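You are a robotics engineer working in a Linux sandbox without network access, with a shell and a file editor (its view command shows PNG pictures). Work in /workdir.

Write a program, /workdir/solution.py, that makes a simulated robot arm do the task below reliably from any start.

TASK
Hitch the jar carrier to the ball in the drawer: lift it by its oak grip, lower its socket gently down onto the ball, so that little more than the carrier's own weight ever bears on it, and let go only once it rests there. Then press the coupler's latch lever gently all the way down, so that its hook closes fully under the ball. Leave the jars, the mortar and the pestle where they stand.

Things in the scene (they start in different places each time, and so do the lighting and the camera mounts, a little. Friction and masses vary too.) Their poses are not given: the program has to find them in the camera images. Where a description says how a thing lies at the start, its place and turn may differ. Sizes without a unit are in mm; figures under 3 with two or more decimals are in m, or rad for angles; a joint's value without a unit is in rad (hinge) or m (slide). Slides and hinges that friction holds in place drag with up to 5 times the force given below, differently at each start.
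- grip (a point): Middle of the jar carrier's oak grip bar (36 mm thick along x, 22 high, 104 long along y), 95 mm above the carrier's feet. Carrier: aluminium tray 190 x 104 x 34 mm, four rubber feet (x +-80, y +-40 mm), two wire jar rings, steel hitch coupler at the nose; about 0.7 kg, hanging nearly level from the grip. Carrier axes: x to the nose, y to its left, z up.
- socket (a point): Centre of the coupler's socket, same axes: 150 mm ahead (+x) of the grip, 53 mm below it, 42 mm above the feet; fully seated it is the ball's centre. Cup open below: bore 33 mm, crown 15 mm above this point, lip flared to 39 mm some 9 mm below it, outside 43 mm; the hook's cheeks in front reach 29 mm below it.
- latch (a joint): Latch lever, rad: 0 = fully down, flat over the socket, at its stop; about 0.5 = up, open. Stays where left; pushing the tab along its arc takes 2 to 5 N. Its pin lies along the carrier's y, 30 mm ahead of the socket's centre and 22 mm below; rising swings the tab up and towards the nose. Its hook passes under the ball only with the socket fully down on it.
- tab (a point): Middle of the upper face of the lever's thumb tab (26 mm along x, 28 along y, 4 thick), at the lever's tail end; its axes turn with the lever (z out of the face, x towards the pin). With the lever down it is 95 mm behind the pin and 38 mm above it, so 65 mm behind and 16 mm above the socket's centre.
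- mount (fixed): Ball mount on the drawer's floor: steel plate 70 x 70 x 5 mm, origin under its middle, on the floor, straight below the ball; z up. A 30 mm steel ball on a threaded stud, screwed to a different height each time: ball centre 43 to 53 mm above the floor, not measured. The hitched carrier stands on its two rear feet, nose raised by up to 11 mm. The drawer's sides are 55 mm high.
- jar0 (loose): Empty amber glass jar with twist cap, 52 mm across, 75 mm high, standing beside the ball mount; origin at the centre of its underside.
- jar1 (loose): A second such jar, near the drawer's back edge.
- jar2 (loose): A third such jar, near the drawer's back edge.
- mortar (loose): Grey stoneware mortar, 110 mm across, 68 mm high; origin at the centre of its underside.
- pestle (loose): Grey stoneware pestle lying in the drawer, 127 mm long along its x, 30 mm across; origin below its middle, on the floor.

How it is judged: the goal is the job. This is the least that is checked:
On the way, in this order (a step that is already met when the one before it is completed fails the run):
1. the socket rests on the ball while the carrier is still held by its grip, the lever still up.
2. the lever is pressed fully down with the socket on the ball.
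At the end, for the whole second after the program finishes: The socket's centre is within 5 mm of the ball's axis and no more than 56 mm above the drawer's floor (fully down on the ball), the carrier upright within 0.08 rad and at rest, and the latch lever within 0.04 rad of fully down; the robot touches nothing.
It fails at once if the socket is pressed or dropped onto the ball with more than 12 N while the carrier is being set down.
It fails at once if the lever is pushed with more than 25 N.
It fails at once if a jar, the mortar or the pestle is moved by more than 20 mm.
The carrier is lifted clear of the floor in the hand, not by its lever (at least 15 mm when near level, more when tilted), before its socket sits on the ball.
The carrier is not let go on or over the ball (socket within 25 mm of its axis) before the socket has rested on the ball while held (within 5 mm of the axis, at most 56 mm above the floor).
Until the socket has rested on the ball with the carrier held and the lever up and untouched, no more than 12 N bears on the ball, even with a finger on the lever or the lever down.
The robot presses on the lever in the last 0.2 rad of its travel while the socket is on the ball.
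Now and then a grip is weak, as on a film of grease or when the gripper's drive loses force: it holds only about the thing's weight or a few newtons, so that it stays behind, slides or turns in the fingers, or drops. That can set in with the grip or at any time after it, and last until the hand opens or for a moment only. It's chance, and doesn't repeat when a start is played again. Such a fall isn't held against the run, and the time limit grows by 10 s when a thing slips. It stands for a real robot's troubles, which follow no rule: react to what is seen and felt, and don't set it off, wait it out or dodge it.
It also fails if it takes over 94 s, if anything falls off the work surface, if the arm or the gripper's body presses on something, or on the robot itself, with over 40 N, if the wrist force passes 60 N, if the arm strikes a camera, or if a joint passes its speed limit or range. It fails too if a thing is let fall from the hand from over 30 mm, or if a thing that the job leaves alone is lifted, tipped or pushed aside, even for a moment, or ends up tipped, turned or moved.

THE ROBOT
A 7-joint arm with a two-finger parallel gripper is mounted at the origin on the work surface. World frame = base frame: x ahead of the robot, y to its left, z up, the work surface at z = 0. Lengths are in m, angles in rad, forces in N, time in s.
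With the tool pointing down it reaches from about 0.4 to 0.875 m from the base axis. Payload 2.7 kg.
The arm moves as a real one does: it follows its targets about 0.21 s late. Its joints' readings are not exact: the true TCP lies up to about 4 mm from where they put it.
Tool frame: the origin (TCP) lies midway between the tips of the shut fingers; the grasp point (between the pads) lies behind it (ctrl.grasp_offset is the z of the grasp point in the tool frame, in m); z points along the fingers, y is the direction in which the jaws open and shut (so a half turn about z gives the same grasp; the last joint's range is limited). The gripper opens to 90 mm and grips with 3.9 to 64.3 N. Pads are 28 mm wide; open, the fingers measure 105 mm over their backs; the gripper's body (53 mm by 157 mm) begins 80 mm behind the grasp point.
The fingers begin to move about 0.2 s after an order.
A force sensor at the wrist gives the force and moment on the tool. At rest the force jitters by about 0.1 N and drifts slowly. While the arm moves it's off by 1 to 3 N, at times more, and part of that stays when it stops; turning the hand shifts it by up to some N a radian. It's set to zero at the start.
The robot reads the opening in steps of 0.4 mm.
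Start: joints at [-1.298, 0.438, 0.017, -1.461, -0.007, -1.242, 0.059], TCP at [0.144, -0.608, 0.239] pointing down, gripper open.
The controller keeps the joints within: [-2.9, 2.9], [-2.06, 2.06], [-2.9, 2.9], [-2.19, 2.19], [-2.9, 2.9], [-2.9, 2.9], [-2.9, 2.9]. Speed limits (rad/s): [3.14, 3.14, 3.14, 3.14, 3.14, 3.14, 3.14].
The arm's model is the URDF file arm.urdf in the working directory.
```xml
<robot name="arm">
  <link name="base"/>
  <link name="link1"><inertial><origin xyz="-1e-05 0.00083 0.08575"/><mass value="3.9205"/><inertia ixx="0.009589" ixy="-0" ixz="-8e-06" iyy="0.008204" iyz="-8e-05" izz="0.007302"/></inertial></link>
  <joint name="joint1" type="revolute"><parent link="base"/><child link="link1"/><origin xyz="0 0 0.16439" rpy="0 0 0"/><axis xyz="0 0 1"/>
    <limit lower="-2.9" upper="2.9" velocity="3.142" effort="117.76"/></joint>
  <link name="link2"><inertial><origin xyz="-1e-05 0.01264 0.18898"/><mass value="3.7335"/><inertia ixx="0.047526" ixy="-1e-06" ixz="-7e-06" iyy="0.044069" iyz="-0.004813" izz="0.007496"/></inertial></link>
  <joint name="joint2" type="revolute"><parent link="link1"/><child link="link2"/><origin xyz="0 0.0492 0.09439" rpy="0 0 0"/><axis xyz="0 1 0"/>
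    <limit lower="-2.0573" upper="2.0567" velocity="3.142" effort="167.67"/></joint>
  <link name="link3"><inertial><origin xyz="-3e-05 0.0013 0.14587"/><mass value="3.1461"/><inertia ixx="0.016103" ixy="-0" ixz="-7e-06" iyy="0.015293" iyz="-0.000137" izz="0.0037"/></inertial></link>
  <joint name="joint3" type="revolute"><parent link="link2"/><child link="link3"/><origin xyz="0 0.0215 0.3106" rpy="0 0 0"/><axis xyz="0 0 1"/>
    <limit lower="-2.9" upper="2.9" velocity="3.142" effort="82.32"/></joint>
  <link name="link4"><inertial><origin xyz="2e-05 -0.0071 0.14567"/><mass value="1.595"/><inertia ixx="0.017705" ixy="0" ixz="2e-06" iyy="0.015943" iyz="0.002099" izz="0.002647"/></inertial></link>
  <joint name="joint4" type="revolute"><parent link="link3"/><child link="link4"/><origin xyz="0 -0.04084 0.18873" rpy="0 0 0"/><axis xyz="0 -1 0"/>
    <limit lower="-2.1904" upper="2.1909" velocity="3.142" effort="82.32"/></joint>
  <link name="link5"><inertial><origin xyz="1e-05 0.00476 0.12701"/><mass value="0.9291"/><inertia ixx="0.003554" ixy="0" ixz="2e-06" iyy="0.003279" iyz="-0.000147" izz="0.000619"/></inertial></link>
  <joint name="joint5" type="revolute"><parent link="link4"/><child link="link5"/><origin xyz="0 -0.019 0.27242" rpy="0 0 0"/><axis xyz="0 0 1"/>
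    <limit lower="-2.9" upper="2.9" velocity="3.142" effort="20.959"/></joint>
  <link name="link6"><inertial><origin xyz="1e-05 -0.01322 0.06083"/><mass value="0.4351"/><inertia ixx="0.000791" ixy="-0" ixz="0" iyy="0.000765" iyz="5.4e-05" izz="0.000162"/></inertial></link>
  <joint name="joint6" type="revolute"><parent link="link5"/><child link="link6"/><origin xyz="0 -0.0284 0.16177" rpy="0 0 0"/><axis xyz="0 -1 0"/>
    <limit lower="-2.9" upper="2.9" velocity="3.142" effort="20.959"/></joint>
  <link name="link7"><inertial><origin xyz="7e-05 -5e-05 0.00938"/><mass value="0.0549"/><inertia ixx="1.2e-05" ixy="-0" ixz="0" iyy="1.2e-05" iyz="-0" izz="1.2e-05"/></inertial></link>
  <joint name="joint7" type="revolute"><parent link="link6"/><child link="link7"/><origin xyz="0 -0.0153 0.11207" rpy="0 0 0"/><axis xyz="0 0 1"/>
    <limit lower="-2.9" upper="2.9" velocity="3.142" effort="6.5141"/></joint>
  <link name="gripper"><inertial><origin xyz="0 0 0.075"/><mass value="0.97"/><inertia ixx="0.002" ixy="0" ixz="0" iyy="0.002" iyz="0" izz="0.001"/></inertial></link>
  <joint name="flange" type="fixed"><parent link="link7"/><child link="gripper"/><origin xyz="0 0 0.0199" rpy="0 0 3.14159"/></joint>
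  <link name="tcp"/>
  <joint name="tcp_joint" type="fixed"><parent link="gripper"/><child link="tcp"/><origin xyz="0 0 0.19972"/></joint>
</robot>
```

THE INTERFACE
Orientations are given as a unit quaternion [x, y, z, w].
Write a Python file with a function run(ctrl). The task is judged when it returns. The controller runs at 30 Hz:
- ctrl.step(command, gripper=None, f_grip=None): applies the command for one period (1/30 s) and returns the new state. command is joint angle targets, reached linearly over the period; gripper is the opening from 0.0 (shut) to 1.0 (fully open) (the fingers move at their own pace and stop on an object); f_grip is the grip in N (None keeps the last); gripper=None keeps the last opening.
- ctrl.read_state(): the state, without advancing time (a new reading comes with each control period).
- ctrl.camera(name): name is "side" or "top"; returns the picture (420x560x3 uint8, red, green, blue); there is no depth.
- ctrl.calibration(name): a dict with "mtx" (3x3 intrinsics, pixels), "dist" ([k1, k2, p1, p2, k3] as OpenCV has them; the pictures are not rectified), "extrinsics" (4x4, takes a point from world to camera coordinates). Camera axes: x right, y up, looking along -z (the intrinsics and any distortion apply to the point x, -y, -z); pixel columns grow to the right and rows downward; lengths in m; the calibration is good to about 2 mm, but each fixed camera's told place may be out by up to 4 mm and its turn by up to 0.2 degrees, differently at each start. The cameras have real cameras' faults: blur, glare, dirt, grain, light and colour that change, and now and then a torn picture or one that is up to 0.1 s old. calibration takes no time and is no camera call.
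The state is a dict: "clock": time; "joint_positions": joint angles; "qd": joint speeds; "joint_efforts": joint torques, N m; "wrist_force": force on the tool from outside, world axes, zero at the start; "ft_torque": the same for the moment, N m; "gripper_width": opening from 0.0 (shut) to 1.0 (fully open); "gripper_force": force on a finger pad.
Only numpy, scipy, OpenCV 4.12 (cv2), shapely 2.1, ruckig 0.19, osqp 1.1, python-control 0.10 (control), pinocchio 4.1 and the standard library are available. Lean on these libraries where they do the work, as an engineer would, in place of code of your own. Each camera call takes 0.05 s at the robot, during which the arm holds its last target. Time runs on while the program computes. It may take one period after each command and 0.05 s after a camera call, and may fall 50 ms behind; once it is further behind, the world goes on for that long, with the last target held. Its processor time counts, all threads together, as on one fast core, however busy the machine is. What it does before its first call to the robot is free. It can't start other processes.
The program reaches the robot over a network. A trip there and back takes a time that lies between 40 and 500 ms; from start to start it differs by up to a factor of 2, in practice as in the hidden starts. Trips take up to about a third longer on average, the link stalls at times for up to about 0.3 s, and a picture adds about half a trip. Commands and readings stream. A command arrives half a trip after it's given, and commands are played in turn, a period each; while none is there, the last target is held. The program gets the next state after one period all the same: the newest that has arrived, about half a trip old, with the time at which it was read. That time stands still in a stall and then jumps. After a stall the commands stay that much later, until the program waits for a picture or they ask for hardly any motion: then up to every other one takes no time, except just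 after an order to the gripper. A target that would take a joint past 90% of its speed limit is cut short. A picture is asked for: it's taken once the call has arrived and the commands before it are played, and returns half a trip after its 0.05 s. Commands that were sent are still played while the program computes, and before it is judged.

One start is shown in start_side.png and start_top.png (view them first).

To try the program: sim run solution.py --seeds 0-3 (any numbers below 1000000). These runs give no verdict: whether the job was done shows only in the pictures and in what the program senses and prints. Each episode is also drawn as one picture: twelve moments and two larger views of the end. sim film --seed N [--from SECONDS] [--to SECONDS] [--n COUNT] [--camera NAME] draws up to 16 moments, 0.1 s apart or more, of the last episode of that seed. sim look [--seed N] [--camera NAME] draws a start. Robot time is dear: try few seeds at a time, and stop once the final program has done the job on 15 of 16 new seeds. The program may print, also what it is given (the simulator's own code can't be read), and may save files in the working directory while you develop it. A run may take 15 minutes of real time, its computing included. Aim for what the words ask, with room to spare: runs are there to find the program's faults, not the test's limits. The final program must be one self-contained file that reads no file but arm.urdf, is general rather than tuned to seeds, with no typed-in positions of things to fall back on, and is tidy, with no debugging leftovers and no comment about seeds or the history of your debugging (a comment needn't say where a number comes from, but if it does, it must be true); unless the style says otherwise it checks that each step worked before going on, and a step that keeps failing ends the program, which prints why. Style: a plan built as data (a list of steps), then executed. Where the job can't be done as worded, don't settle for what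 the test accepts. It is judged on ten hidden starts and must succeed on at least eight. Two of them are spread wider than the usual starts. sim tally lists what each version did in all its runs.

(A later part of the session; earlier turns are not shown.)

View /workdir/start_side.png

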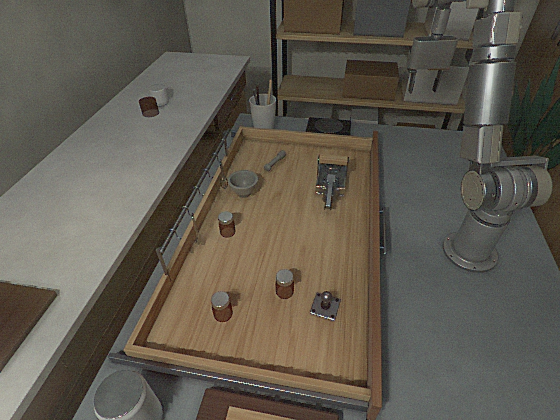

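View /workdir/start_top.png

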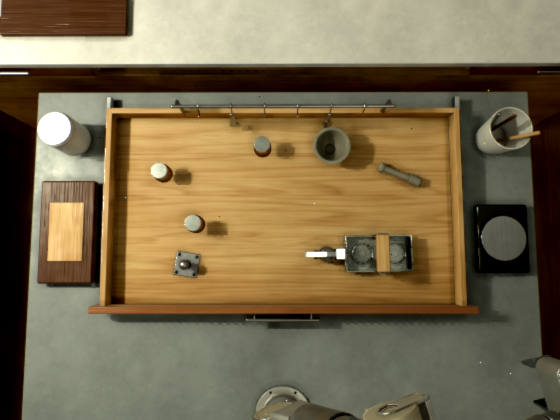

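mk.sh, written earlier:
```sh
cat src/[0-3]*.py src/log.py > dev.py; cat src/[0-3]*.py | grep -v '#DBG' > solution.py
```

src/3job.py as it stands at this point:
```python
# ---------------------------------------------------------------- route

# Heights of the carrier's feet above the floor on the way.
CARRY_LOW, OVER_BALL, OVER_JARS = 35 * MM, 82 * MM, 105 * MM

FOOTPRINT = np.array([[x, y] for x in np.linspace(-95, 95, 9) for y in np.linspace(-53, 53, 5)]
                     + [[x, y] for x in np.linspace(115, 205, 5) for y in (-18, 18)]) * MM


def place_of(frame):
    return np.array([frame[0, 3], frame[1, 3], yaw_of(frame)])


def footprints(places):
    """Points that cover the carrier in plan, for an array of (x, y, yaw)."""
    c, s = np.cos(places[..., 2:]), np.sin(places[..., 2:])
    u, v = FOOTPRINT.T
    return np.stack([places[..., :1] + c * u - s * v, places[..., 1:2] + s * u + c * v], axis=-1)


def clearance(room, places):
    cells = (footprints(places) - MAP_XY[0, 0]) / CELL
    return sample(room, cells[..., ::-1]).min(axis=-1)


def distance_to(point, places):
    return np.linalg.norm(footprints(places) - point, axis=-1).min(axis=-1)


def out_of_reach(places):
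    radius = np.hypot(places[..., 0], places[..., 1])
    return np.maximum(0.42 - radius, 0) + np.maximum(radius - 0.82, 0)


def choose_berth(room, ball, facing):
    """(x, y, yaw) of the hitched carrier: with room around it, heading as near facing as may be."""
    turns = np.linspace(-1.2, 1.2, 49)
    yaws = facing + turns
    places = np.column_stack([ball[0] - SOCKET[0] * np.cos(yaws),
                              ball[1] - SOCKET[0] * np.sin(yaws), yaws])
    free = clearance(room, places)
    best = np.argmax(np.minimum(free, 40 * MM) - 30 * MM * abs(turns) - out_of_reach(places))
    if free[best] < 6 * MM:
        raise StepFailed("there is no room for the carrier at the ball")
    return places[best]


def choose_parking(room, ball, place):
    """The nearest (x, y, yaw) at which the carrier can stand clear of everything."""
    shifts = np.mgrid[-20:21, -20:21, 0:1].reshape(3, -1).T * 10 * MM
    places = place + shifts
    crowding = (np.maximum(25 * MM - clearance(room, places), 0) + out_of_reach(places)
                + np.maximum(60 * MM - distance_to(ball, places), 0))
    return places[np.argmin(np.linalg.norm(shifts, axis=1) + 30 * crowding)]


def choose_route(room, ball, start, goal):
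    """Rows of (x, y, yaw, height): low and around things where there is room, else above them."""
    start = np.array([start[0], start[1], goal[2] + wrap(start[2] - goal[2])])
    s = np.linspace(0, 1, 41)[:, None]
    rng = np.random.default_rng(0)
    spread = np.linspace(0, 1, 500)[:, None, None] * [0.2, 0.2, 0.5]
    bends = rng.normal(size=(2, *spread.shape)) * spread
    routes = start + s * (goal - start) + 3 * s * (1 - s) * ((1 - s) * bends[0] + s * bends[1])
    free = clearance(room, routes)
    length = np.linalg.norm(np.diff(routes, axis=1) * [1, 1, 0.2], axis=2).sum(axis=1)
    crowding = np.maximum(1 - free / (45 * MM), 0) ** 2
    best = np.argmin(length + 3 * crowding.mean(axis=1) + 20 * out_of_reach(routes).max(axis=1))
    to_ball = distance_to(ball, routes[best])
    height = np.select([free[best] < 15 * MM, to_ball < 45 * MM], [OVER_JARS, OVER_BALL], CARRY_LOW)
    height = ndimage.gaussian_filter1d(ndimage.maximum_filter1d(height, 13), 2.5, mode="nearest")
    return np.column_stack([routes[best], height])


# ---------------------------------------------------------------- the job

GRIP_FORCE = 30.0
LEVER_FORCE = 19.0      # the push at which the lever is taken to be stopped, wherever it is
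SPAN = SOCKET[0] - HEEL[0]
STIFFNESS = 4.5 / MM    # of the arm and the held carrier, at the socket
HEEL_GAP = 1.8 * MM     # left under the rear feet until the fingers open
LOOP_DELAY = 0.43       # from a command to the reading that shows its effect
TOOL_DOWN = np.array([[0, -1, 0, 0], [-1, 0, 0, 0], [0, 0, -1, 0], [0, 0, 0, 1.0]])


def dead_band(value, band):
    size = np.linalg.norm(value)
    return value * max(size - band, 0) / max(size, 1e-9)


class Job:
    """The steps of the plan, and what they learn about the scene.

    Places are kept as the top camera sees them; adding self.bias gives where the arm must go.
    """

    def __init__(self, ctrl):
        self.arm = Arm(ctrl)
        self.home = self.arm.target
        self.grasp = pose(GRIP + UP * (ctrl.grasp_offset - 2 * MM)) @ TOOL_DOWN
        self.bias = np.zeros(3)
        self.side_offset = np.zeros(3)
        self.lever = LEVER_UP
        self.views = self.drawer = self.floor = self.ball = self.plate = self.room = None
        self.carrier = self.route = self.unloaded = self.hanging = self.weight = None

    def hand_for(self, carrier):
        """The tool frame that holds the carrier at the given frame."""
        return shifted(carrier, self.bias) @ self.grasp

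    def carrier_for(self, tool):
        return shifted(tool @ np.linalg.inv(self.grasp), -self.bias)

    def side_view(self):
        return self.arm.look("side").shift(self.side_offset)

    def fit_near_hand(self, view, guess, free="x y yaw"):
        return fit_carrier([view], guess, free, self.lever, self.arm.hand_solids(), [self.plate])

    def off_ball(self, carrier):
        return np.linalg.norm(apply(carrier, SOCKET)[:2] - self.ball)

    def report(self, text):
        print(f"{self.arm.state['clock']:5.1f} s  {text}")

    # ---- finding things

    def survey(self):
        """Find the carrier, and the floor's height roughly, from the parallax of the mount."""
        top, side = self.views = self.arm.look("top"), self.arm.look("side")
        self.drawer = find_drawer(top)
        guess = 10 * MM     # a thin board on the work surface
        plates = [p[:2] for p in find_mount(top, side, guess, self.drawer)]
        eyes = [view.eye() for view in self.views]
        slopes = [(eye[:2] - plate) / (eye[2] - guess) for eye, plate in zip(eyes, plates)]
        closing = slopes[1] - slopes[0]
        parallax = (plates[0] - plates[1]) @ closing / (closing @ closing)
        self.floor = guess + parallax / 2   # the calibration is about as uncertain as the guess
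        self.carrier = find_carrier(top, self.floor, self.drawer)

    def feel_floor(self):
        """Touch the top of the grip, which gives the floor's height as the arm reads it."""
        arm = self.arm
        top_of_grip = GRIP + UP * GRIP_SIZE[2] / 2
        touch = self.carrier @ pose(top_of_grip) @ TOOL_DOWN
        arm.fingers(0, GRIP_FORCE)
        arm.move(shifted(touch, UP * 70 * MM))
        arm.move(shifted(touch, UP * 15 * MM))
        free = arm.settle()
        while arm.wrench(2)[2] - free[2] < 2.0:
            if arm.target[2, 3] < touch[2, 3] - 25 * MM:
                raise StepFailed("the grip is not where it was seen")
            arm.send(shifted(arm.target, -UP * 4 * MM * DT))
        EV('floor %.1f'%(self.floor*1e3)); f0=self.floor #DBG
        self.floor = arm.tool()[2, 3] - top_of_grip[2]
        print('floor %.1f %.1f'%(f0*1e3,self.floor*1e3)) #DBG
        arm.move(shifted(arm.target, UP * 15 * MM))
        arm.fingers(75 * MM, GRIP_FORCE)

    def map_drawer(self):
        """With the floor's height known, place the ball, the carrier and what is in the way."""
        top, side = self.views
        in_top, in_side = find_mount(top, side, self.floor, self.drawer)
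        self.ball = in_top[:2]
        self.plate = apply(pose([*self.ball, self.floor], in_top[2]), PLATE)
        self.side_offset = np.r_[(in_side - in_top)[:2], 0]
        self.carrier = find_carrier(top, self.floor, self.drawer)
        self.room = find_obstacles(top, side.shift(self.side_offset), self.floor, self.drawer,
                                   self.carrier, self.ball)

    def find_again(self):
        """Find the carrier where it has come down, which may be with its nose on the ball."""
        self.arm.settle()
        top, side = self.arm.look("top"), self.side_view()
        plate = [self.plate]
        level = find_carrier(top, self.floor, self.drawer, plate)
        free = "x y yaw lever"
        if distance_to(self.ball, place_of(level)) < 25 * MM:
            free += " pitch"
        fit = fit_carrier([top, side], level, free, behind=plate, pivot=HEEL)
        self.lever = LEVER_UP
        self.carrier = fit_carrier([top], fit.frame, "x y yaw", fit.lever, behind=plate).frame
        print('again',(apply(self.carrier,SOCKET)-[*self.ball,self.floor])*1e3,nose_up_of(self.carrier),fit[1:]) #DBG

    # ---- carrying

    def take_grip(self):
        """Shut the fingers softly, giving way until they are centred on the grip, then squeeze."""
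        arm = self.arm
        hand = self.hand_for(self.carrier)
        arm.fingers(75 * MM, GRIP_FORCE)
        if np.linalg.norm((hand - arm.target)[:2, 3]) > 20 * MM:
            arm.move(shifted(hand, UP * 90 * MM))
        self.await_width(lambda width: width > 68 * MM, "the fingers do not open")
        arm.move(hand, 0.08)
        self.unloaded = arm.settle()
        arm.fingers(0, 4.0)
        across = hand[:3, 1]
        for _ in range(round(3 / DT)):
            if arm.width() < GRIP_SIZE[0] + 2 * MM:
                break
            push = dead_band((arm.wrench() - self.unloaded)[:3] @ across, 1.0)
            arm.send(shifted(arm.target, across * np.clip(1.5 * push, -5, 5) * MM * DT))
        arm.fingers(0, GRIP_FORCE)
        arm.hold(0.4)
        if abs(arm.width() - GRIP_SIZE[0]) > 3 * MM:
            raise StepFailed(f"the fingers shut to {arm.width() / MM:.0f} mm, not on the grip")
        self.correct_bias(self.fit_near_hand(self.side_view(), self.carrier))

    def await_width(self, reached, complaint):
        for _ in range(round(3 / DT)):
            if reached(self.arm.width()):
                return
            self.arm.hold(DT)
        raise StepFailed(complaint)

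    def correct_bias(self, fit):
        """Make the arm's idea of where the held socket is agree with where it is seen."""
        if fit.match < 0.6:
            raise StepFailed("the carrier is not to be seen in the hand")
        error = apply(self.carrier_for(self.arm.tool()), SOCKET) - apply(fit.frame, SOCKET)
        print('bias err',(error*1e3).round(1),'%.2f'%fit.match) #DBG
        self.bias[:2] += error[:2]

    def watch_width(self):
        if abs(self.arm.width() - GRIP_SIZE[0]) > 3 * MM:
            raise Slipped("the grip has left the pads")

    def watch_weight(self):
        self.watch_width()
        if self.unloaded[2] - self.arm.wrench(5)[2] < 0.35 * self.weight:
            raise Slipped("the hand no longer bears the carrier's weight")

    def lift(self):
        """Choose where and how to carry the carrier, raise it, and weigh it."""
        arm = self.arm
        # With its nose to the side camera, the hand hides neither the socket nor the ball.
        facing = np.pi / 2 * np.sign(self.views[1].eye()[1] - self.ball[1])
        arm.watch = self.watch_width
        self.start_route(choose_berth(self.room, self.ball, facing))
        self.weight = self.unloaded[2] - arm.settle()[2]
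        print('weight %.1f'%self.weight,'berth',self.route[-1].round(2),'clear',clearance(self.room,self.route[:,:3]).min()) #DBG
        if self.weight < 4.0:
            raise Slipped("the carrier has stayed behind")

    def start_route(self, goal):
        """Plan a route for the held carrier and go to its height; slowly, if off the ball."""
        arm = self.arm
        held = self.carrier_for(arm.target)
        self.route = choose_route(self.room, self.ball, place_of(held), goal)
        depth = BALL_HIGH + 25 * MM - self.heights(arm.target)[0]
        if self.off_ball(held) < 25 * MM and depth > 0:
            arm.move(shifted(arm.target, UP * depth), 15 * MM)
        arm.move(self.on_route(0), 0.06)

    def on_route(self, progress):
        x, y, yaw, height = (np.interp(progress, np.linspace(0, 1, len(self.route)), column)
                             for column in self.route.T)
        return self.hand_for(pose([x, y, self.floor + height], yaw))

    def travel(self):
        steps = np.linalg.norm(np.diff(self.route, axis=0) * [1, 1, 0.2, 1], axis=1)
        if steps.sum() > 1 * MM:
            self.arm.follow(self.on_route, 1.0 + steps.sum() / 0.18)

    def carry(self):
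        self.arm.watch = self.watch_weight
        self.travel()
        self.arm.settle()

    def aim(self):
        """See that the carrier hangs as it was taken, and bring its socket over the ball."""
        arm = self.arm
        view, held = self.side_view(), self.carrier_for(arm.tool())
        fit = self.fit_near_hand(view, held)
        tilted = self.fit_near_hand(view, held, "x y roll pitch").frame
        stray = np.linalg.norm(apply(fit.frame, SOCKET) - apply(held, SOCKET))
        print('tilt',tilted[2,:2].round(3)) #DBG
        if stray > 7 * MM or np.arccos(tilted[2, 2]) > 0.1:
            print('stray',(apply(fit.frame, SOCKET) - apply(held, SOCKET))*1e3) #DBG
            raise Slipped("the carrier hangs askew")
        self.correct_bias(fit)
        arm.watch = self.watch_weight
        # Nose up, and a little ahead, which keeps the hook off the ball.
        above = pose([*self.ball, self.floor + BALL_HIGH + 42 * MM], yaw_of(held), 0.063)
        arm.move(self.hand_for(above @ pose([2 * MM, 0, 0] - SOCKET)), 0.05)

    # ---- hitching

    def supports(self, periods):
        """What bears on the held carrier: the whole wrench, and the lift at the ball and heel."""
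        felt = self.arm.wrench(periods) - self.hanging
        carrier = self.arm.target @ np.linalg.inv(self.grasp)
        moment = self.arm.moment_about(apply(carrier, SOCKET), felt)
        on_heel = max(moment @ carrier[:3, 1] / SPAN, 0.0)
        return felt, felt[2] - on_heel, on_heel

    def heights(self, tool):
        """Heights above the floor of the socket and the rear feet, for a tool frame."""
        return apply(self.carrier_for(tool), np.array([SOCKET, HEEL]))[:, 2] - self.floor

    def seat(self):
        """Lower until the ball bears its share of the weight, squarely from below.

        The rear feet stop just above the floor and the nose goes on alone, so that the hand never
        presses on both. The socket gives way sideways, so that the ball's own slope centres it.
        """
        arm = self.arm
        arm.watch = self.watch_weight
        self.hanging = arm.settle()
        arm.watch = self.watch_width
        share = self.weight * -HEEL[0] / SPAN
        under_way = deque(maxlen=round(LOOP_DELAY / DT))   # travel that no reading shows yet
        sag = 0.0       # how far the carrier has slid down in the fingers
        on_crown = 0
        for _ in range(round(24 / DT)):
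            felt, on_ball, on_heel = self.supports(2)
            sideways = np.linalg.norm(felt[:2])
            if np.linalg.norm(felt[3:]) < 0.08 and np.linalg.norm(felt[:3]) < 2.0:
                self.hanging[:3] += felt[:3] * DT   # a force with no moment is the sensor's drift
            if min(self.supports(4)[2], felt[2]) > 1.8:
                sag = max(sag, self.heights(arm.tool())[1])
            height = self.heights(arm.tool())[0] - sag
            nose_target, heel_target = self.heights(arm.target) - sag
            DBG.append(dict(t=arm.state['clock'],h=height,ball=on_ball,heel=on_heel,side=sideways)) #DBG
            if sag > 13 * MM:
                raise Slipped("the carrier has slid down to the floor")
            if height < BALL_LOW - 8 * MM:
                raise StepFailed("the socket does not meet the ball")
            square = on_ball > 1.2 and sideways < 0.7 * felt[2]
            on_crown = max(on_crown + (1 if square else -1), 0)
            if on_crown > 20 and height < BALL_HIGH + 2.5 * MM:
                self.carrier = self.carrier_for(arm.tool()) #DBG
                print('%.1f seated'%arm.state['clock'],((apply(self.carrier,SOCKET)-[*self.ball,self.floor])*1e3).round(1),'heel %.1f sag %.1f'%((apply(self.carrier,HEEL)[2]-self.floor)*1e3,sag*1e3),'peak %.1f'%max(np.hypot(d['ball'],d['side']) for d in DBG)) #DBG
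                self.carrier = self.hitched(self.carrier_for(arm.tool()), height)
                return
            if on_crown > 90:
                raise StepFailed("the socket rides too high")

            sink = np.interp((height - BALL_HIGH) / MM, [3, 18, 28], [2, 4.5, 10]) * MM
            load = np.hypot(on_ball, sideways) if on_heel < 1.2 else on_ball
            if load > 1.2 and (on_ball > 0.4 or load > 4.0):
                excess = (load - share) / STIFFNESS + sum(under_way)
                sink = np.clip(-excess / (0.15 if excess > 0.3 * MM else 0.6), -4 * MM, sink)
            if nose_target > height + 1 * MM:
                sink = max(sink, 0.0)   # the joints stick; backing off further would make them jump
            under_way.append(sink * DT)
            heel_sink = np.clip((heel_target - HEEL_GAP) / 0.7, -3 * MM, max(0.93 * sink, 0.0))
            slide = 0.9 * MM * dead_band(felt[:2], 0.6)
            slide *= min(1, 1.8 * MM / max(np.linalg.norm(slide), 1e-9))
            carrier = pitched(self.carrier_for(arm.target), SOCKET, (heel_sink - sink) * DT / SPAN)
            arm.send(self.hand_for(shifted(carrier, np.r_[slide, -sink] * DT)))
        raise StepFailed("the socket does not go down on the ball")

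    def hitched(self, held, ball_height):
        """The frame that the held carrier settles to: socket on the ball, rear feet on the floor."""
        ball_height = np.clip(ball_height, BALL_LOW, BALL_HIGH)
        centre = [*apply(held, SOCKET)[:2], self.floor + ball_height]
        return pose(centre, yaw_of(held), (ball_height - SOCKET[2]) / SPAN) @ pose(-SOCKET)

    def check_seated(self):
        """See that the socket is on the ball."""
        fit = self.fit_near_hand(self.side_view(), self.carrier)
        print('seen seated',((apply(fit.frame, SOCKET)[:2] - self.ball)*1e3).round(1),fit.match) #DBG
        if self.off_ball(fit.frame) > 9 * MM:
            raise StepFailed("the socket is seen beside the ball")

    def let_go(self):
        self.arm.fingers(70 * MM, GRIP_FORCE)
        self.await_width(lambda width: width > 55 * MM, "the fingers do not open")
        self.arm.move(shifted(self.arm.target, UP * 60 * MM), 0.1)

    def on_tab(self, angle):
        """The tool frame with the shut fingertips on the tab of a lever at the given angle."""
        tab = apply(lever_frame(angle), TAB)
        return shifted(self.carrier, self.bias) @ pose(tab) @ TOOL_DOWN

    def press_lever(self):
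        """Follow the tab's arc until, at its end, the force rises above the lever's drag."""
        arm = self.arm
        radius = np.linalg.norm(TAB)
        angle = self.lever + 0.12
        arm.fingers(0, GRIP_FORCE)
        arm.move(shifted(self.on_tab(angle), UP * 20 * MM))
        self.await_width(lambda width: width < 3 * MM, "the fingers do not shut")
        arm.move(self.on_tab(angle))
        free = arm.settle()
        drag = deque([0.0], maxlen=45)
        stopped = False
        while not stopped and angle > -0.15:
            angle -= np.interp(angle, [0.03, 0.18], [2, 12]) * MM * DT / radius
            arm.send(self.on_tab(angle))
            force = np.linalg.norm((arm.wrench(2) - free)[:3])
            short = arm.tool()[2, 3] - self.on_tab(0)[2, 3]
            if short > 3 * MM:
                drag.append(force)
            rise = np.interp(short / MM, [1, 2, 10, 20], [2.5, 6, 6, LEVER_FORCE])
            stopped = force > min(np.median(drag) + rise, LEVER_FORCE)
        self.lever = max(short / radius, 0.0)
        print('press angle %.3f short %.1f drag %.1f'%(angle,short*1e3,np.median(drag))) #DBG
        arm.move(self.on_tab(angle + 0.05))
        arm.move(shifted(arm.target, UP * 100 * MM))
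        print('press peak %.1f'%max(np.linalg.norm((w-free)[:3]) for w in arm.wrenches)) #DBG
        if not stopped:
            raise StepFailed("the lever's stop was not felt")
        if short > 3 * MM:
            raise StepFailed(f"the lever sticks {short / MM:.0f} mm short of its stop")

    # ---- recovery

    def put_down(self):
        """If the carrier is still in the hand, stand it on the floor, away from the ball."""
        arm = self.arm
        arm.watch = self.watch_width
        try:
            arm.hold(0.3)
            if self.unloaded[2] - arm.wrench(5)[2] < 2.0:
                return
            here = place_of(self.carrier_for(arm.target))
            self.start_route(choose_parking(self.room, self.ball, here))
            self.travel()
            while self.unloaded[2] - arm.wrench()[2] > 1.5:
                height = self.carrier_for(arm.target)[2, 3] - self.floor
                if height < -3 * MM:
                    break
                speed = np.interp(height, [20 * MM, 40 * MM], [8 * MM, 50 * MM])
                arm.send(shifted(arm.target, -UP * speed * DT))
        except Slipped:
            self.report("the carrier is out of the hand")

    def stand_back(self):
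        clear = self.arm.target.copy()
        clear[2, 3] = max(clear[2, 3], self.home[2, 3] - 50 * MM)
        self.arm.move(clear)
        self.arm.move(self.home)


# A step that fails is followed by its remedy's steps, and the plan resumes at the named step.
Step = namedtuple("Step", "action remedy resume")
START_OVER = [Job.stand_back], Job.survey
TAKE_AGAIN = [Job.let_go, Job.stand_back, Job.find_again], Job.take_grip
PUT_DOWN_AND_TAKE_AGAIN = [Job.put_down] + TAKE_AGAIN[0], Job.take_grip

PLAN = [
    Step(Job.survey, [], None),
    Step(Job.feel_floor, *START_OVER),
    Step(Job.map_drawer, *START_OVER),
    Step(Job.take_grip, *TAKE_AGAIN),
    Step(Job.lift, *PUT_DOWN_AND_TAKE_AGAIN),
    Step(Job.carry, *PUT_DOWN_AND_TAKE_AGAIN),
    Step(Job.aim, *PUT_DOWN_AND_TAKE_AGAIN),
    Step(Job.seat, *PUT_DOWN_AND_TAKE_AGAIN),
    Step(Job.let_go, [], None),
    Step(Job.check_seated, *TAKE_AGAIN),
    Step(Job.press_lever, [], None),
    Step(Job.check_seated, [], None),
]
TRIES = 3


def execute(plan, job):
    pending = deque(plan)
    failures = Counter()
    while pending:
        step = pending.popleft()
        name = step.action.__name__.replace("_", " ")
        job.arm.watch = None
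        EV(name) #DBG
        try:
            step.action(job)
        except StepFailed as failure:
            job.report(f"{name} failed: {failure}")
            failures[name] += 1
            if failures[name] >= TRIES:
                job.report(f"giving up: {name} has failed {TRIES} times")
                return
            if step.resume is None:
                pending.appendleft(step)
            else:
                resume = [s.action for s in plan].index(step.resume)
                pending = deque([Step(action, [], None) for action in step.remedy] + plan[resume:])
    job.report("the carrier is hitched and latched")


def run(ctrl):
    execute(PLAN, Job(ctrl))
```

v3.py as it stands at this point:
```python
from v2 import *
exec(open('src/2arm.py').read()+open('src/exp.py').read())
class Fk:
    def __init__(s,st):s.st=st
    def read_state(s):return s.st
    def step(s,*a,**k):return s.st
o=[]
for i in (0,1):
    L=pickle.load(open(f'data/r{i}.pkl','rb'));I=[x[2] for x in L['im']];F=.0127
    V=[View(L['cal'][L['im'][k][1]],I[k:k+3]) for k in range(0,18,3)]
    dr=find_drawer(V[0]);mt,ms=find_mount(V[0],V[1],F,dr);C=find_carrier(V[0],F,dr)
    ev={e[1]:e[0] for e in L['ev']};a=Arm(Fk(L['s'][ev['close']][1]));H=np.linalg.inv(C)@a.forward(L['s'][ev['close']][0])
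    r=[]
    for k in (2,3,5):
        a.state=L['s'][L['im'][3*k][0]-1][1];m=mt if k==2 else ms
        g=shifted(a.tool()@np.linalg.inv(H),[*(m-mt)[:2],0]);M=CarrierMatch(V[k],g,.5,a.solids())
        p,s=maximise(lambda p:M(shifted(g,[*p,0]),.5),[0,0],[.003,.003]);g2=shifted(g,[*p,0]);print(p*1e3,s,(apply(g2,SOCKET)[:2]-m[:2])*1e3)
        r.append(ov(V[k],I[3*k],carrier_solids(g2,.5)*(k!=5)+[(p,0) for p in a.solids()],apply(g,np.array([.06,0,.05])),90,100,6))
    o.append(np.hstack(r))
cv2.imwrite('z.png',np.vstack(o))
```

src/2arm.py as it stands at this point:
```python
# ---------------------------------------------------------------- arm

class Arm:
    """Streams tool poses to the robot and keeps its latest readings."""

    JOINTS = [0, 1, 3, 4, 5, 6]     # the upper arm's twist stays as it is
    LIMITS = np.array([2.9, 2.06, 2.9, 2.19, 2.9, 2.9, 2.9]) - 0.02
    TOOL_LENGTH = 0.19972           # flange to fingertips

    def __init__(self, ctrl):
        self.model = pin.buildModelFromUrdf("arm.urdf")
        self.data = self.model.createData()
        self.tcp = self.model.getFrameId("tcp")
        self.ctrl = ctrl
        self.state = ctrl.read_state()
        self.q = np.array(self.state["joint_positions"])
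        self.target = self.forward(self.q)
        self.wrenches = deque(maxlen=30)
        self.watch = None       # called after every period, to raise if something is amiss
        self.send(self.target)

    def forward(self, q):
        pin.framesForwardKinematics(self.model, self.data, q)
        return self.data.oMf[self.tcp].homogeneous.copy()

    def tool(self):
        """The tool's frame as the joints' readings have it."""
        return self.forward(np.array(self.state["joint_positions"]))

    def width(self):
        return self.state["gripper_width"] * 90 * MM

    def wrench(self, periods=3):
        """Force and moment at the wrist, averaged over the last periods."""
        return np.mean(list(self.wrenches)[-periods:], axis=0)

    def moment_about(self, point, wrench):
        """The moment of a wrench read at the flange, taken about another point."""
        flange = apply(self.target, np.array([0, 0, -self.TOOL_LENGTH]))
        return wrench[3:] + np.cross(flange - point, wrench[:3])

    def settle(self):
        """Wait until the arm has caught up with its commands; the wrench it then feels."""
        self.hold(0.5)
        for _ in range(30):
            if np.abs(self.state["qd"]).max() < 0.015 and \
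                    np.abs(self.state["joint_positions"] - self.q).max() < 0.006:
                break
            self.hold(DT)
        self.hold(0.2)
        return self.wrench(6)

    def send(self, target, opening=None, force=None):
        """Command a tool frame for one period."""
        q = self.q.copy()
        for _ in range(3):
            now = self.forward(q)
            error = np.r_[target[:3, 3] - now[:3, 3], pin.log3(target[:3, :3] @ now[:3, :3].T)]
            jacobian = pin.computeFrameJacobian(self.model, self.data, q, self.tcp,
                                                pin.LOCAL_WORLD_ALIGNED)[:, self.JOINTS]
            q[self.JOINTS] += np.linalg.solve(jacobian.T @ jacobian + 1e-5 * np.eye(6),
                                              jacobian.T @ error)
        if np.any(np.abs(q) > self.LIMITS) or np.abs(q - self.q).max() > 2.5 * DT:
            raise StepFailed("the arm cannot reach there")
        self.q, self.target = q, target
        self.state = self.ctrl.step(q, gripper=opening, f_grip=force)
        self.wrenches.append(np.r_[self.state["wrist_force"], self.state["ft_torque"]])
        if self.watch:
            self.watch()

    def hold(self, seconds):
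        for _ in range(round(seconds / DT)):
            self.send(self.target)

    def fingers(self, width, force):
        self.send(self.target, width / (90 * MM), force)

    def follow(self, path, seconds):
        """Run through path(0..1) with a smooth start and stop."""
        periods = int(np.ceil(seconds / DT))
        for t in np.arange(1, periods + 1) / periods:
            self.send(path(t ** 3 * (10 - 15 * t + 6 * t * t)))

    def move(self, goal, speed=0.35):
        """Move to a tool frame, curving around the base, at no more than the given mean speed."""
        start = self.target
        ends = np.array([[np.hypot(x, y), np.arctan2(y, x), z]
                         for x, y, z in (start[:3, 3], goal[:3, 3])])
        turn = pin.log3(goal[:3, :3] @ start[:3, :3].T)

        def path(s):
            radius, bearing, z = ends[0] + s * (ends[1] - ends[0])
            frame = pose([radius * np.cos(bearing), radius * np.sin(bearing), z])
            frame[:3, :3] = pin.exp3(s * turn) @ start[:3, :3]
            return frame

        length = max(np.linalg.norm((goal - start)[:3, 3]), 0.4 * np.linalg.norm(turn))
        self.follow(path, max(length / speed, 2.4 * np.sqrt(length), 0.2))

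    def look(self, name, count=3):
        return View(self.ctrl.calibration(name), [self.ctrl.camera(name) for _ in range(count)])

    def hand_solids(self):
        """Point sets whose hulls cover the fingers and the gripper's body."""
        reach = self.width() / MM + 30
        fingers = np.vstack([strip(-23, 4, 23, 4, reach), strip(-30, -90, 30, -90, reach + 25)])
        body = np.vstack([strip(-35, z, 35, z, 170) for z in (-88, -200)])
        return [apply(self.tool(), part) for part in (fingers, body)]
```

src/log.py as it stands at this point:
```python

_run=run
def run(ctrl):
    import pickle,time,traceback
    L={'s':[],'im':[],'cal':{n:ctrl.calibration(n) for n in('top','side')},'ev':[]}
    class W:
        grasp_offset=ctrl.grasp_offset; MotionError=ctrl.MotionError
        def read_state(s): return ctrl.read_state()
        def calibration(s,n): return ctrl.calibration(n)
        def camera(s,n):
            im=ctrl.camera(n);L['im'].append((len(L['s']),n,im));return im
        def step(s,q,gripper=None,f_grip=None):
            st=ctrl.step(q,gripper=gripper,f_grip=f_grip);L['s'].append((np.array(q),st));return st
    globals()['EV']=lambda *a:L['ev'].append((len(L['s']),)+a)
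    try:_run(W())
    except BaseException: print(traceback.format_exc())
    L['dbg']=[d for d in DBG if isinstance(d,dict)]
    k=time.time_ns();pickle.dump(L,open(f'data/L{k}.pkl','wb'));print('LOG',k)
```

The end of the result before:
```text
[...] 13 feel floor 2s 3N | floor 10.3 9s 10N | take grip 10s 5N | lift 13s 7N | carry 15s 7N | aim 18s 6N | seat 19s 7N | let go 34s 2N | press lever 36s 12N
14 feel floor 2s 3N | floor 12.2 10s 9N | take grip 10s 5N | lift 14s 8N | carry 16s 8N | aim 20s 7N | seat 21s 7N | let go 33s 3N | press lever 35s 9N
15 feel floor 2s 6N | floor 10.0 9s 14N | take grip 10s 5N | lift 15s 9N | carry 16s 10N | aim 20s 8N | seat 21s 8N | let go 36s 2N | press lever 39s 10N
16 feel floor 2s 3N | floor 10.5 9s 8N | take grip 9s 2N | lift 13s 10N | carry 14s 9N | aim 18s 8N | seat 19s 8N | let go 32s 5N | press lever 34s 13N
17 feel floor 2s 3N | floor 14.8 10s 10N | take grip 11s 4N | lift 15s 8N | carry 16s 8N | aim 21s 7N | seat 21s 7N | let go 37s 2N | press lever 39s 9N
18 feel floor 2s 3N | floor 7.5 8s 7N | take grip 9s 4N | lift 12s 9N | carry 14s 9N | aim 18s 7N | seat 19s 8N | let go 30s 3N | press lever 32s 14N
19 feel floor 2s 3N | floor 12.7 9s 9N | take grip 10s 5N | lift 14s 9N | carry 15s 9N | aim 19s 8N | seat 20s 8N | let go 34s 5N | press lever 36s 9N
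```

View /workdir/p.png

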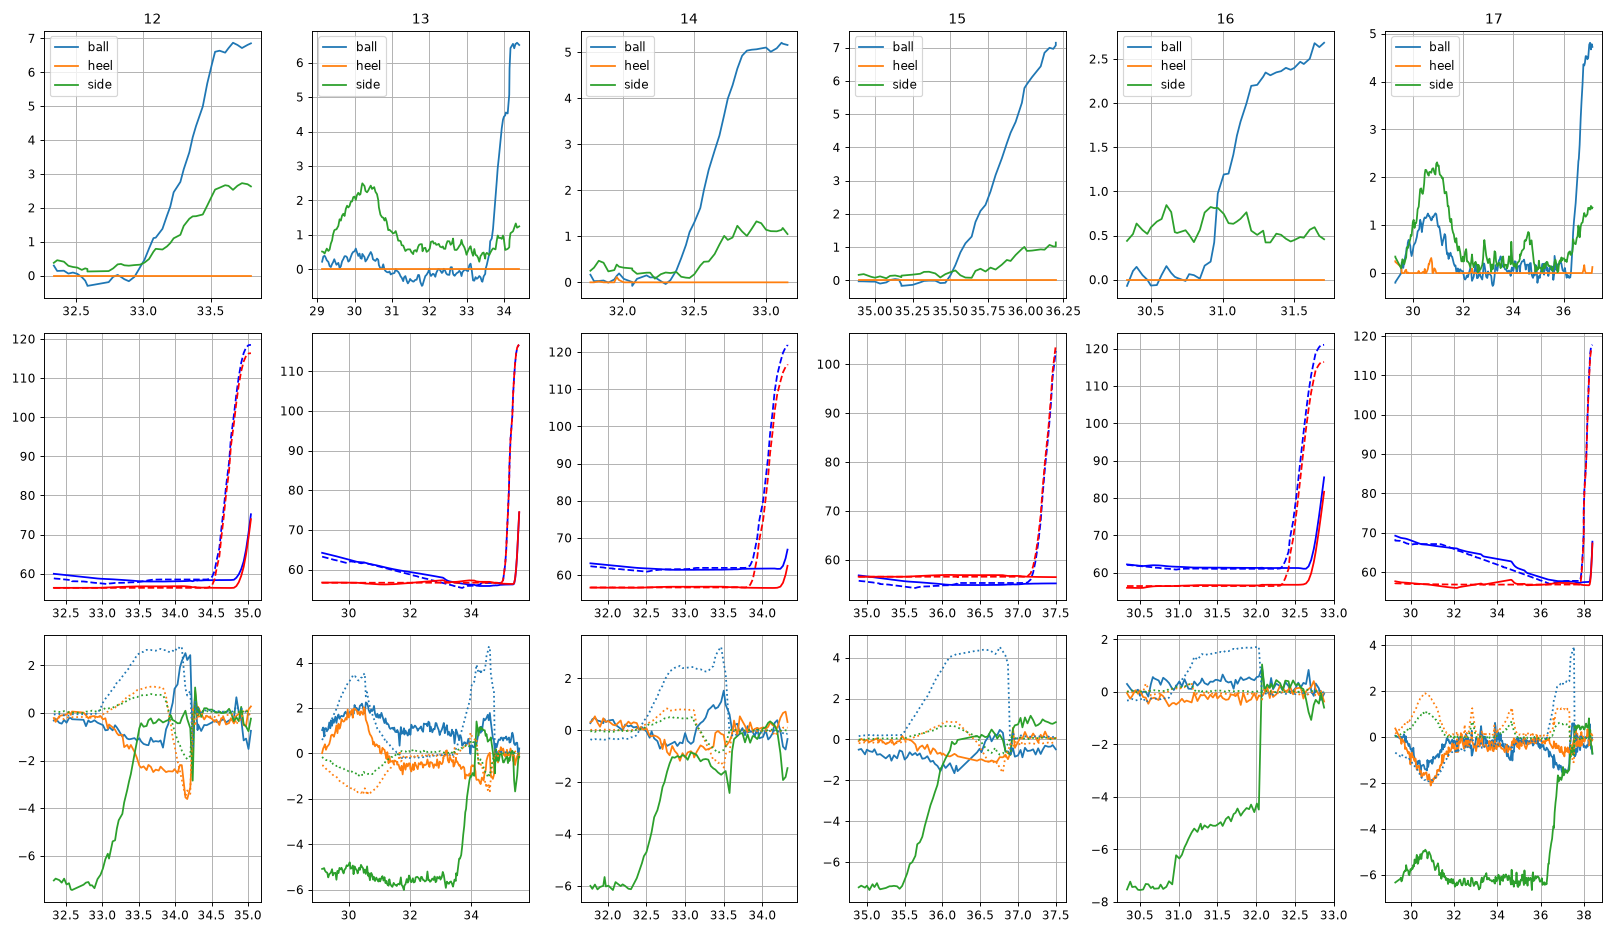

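```bash
cd /workdir; python - <<'E'
def rep(a,b):
    global s
    assert a in s,a
    s=s.replace(a,b)
s=open('src/3job.py').read()
rep("[3, 18, 28], [2, 4.5, 10]) * MM\n","[2, 17, 27], [1.5, 4.5, 10]) * MM\n            if arm.stalled():\n                sink = 0.0\n")
rep("self.hanging[:3] += felt[:3] * DT ","self.hanging += felt * DT ")
rep("            angle -= np.interp(angle, [0.03, 0.18], [2, 12]) * MM * DT / radius","            if not arm.stalled():\n                angle -= np.interp(angle, [0.03, 0.18], [2, 12]) * MM * DT / radius")
rep("            arm.send(shifted(arm.target, -UP * 4 * MM * DT))","            speed = 0.0 if arm.stalled() else 4 * MM\n            arm.send(shifted(arm.target, -UP * speed * DT))")
open('src/3job.py','w').write(s)
s=open('src/2arm.py').read()
rep("        self.watch = None ","        self.clocks = deque(maxlen=4)\n        self.watch = None ")
rep("        if self.watch:",'        self.clocks.append(self.state["clock"])\n        if self.watch:')
rep("    def moment_about",'''    def stalled(self):
        """Whether the link has stopped bringing new readings."""
        return self.clocks[0] == self.clocks[-1]

    def moment_about''')
open('src/2arm.py','w').write(s)
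s=open('src/log.py').read()
rep("            st=ctrl.step","""            if FAULT:
                e=[x[0] for x in L['ev'] if x[1]==FAULT[0]]
                n=len(L['s'])-e[0]-FAULT[1] if e else -1
                if n==0: gripper,f_grip=(.43,30) if FAULT[2] else (0,3.9)
                elif n==FAULT[2]: gripper=0
            st=ctrl.step""")
open('src/log.py','w').write(s+"FAULT=None\n")
E
sh mk.sh; cat > inj.sh <<'E'
(cat dev.py; echo "FAULT=$2") > inj$1.py; sim run inj$1.py --seeds $1 > o$1.txt 2>&1
mv data/L$(awk '/LOG/{print $2}' o$1.txt).pkl data/r$1.pkl; echo "== $2"; grep -v LOG o$1.txt; rm inj$1.py o$1.txt
E
sh inj.sh 20 "('carry',35,8)"; sh inj.sh 21 "('seat',240,4)"; sh inj.sh 22 "('lift',0,0)"; sh inj.sh 23 "('seat',60,8)"
```

```text
== ('carry',35,8)
seed 20: ran (68.08 s, 1.12 s of it while the program computed)
  peaks (forces smoothed over 0.04 s; joint_speed as a share of its limit): {'wrist_N': 14.8, 'joint_speed': 0.35}
  printed:
    floor 9.4 12.5
    bias err [ 0.4  0.5 -0.1] 0.96
    weight 7.2 berth [0.55 0.1  1.57 0.08] clear 0.055153746
     16.1 s  carry failed: the hand no longer bears the carrier's weight
     16.4 s  the carrier is out of the hand
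    again [-104.05786439 -285.6191934    42.        ] 0.0 (np.float64(0.4770675887547045), np.float64(0.9638077020645142))
    bias err [-0.7  1.   0. ] 0.94
    weight 7.1 berth [0.55 0.1  1.57 0.08] clear 0.055153746
    tilt [-0.052  0.003]
    bias err [ 3.8 -2.3 -0. ] 0.89
    51.3 seated [-0.9  3.6 47.2] heel 2.0 sag 0.0 peak 4.3
    seen seated [-0.5  1. ] 0.8937491178512573
    press angle -0.030 short -0.1 drag 9.9
    press peak 14.6
    seen seated [-0.9  0.8] 0.8635802268981934
     65.9 s  the carrier is hitched and latched
seed 20 drawn, picture: /workdir/pics/film_39_20.png
1 run
== ('seat',240,4)
seed 21: ran (66.09 s, 1.1 s of it while the program computed)
  peaks (forces smoothed over 0.04 s; joint_speed as a share of its limit): {'wrist_N': 15.64, 'joint_speed': 0.39}
  printed:
    floor 11.5 13.1
    bias err [ 4.8 -8.2 -0.3] 0.92
    weight 7.6 berth [0.54 0.   1.57 0.08] clear 0.031557076
    tilt [-0.045 -0.006]
    stray [-1.01093031e+00  7.36793218e+00  4.39464905e-05]
     17.4 s  aim failed: the carrier hangs askew
    again [-78.6813586   -1.41618771  42.        ] 0.0 (np.float64(0.4732628854703319), np.float64(0.930837869644165))
    bias err [-0.7 -0.3  0. ] 0.88
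    weight 8.0 berth [0.54 0.   1.57 0.08] clear 0.04691624
    tilt [-0.047  0.002]
    bias err [ 1.8 -2.5 -0. ] 0.88
    49.4 seated [ 0.3  2.9 55.1] heel 3.0 sag 3.0 peak 9.5
    seen seated [-1.1  1.5] 0.8876184821128845
    press angle -0.038 short -2.9 drag 3.7
    press peak 7.7
    seen seated [-1.3  2.3] 0.8725473284721375
     64.1 s  the carrier is hitched and latched
seed 21 drawn, picture: /workdir/pics/film_40_21.png
1 run
== ('lift',0,0)
seed 22: ran (64.5 s, 1.12 s of it while the program computed)
  peaks (forces smoothed over 0.04 s; joint_speed as a share of its limit): {'wrist_N': 12.24, 'joint_speed': 0.33}
  printed:
    floor 10.0 12.6
    bias err [ 1.3 -0.8 -0. ] 0.95
     14.0 s  lift failed: the grip has left the pads
     14.1 s  the carrier is out of the hand
    again [  64.19546207 -189.4951762    42.        ] 0.0 (np.float64(0.4436768059074577), np.float64(0.9715096950531006))
    bias err [0.6 0.6 0. ] 0.96
    weight 7.7 berth [0.49 0.02 1.57 0.08] clear 0.044233132
    tilt [-0.058 -0.006]
    bias err [-0.1 -2.6 -0. ] 0.94
    48.8 seated [ 0.2  2.  43.1] heel 2.0 sag 0.0 peak 4.8
    seen seated [0.4 0.3] 0.9274004697799683
    press angle -0.014 short 0.2 drag 7.2
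    press peak 12.2
    seen seated [1.1 0.4] 0.8928353190422058
     62.5 s  the carrier is hitched and latched
seed 22 drawn, picture: /workdir/pics/film_41_22.png
1 run
== ('seat',60,8)
seed 23: stopped at 94.01 s: out of time (94.01 s, 1.35 s of it while the program computed)
  peaks (forces smoothed over 0.04 s; joint_speed as a share of its limit): {'wrist_N': 10.7, 'joint_speed': 0.37}
  printed:
    floor 8.2 13.3
    bias err [-2.6 -5.8  0.1] 0.95
    weight 8.2 berth [0.63 0.13 1.52 0.08] clear 0.039838172
    tilt [-0.009 -0.018]
    stray [-3.16343535e+00 -7.28403824e+00  1.29389287e-04]
     19.4 s  aim failed: the carrier hangs askew
    again [-81.92781158  -7.72609943  42.        ] 0.0 (np.float64(0.4971495141834836), np.float64(0.9636019468307495))
    bias err [0.3 8.2 0. ] 0.95
    weight 7.6 berth [0.63 0.13 1.52 0.08] clear 0.039838172
    tilt [-0.019 -0.021]
    bias err [ 1.6 -1.8 -0. ] 0.90
     48.1 s  seat failed: the carrier has slid down to the floor
     48.5 s  the carrier is out of the hand
    again [ 1.52550871  0.53783196 47.31607693] 0.02316444055356656 (np.float64(0.45043129879596366), np.float64(0.9389193654060364))
    bias err [1.7 0.7 0.1] 0.91
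    weight 8.2 berth [0.63 0.13 1.52 0.08] clear 0.039838172
    tilt [ 0.004 -0.036]
    bias err [-0.8  0.6  0. ] 0.91
    84.5 seated [ 0.1  1.4 47. ] heel 2.2 sag 0.0 peak 5.2
    seen seated [-0.4  1.3] 0.9028373956680298
    Traceback (most recent call last):
      File "/workdir/inj23.py", line 979, in run
        try:_run(W())
            ~~~~^^^^^
      File "/workdir/inj23.py", line 959, in run
        execute(PLAN, Job(ctrl))
        ~~~~~~~^^^^^^^^^^^^^^^^^
      File "/workdir/inj23.py", line 943, in execute
        step.action(job)
        ~~~~~~~~~~~^^^^^
      File "/workdir/inj23.py", line 865, in press_lever
        arm.send(self.on_tab(angle))
        ~~~~~~~~^^^^^^^^^^^^^^^^^^^^
      File "/workdir/inj23.py", line 424, in send
        self.state = self.ctrl.step(q, gripper=opening, f_grip=force)
                     ~~~~~~~~~~~~~~^^^^^^^^^^^^^^^^^^^^^^^^^^^^^^^^^^
      File "/workdir/inj23.py", line 977, in step
        st=ctrl.step(q,gripper=gripper,f_grip=f_grip);L['s'].append((np.array(q),st));return st
    Over: ended
    
seed 23 drawn, picture: /workdir/pics/film_42_23.png
1 run
```

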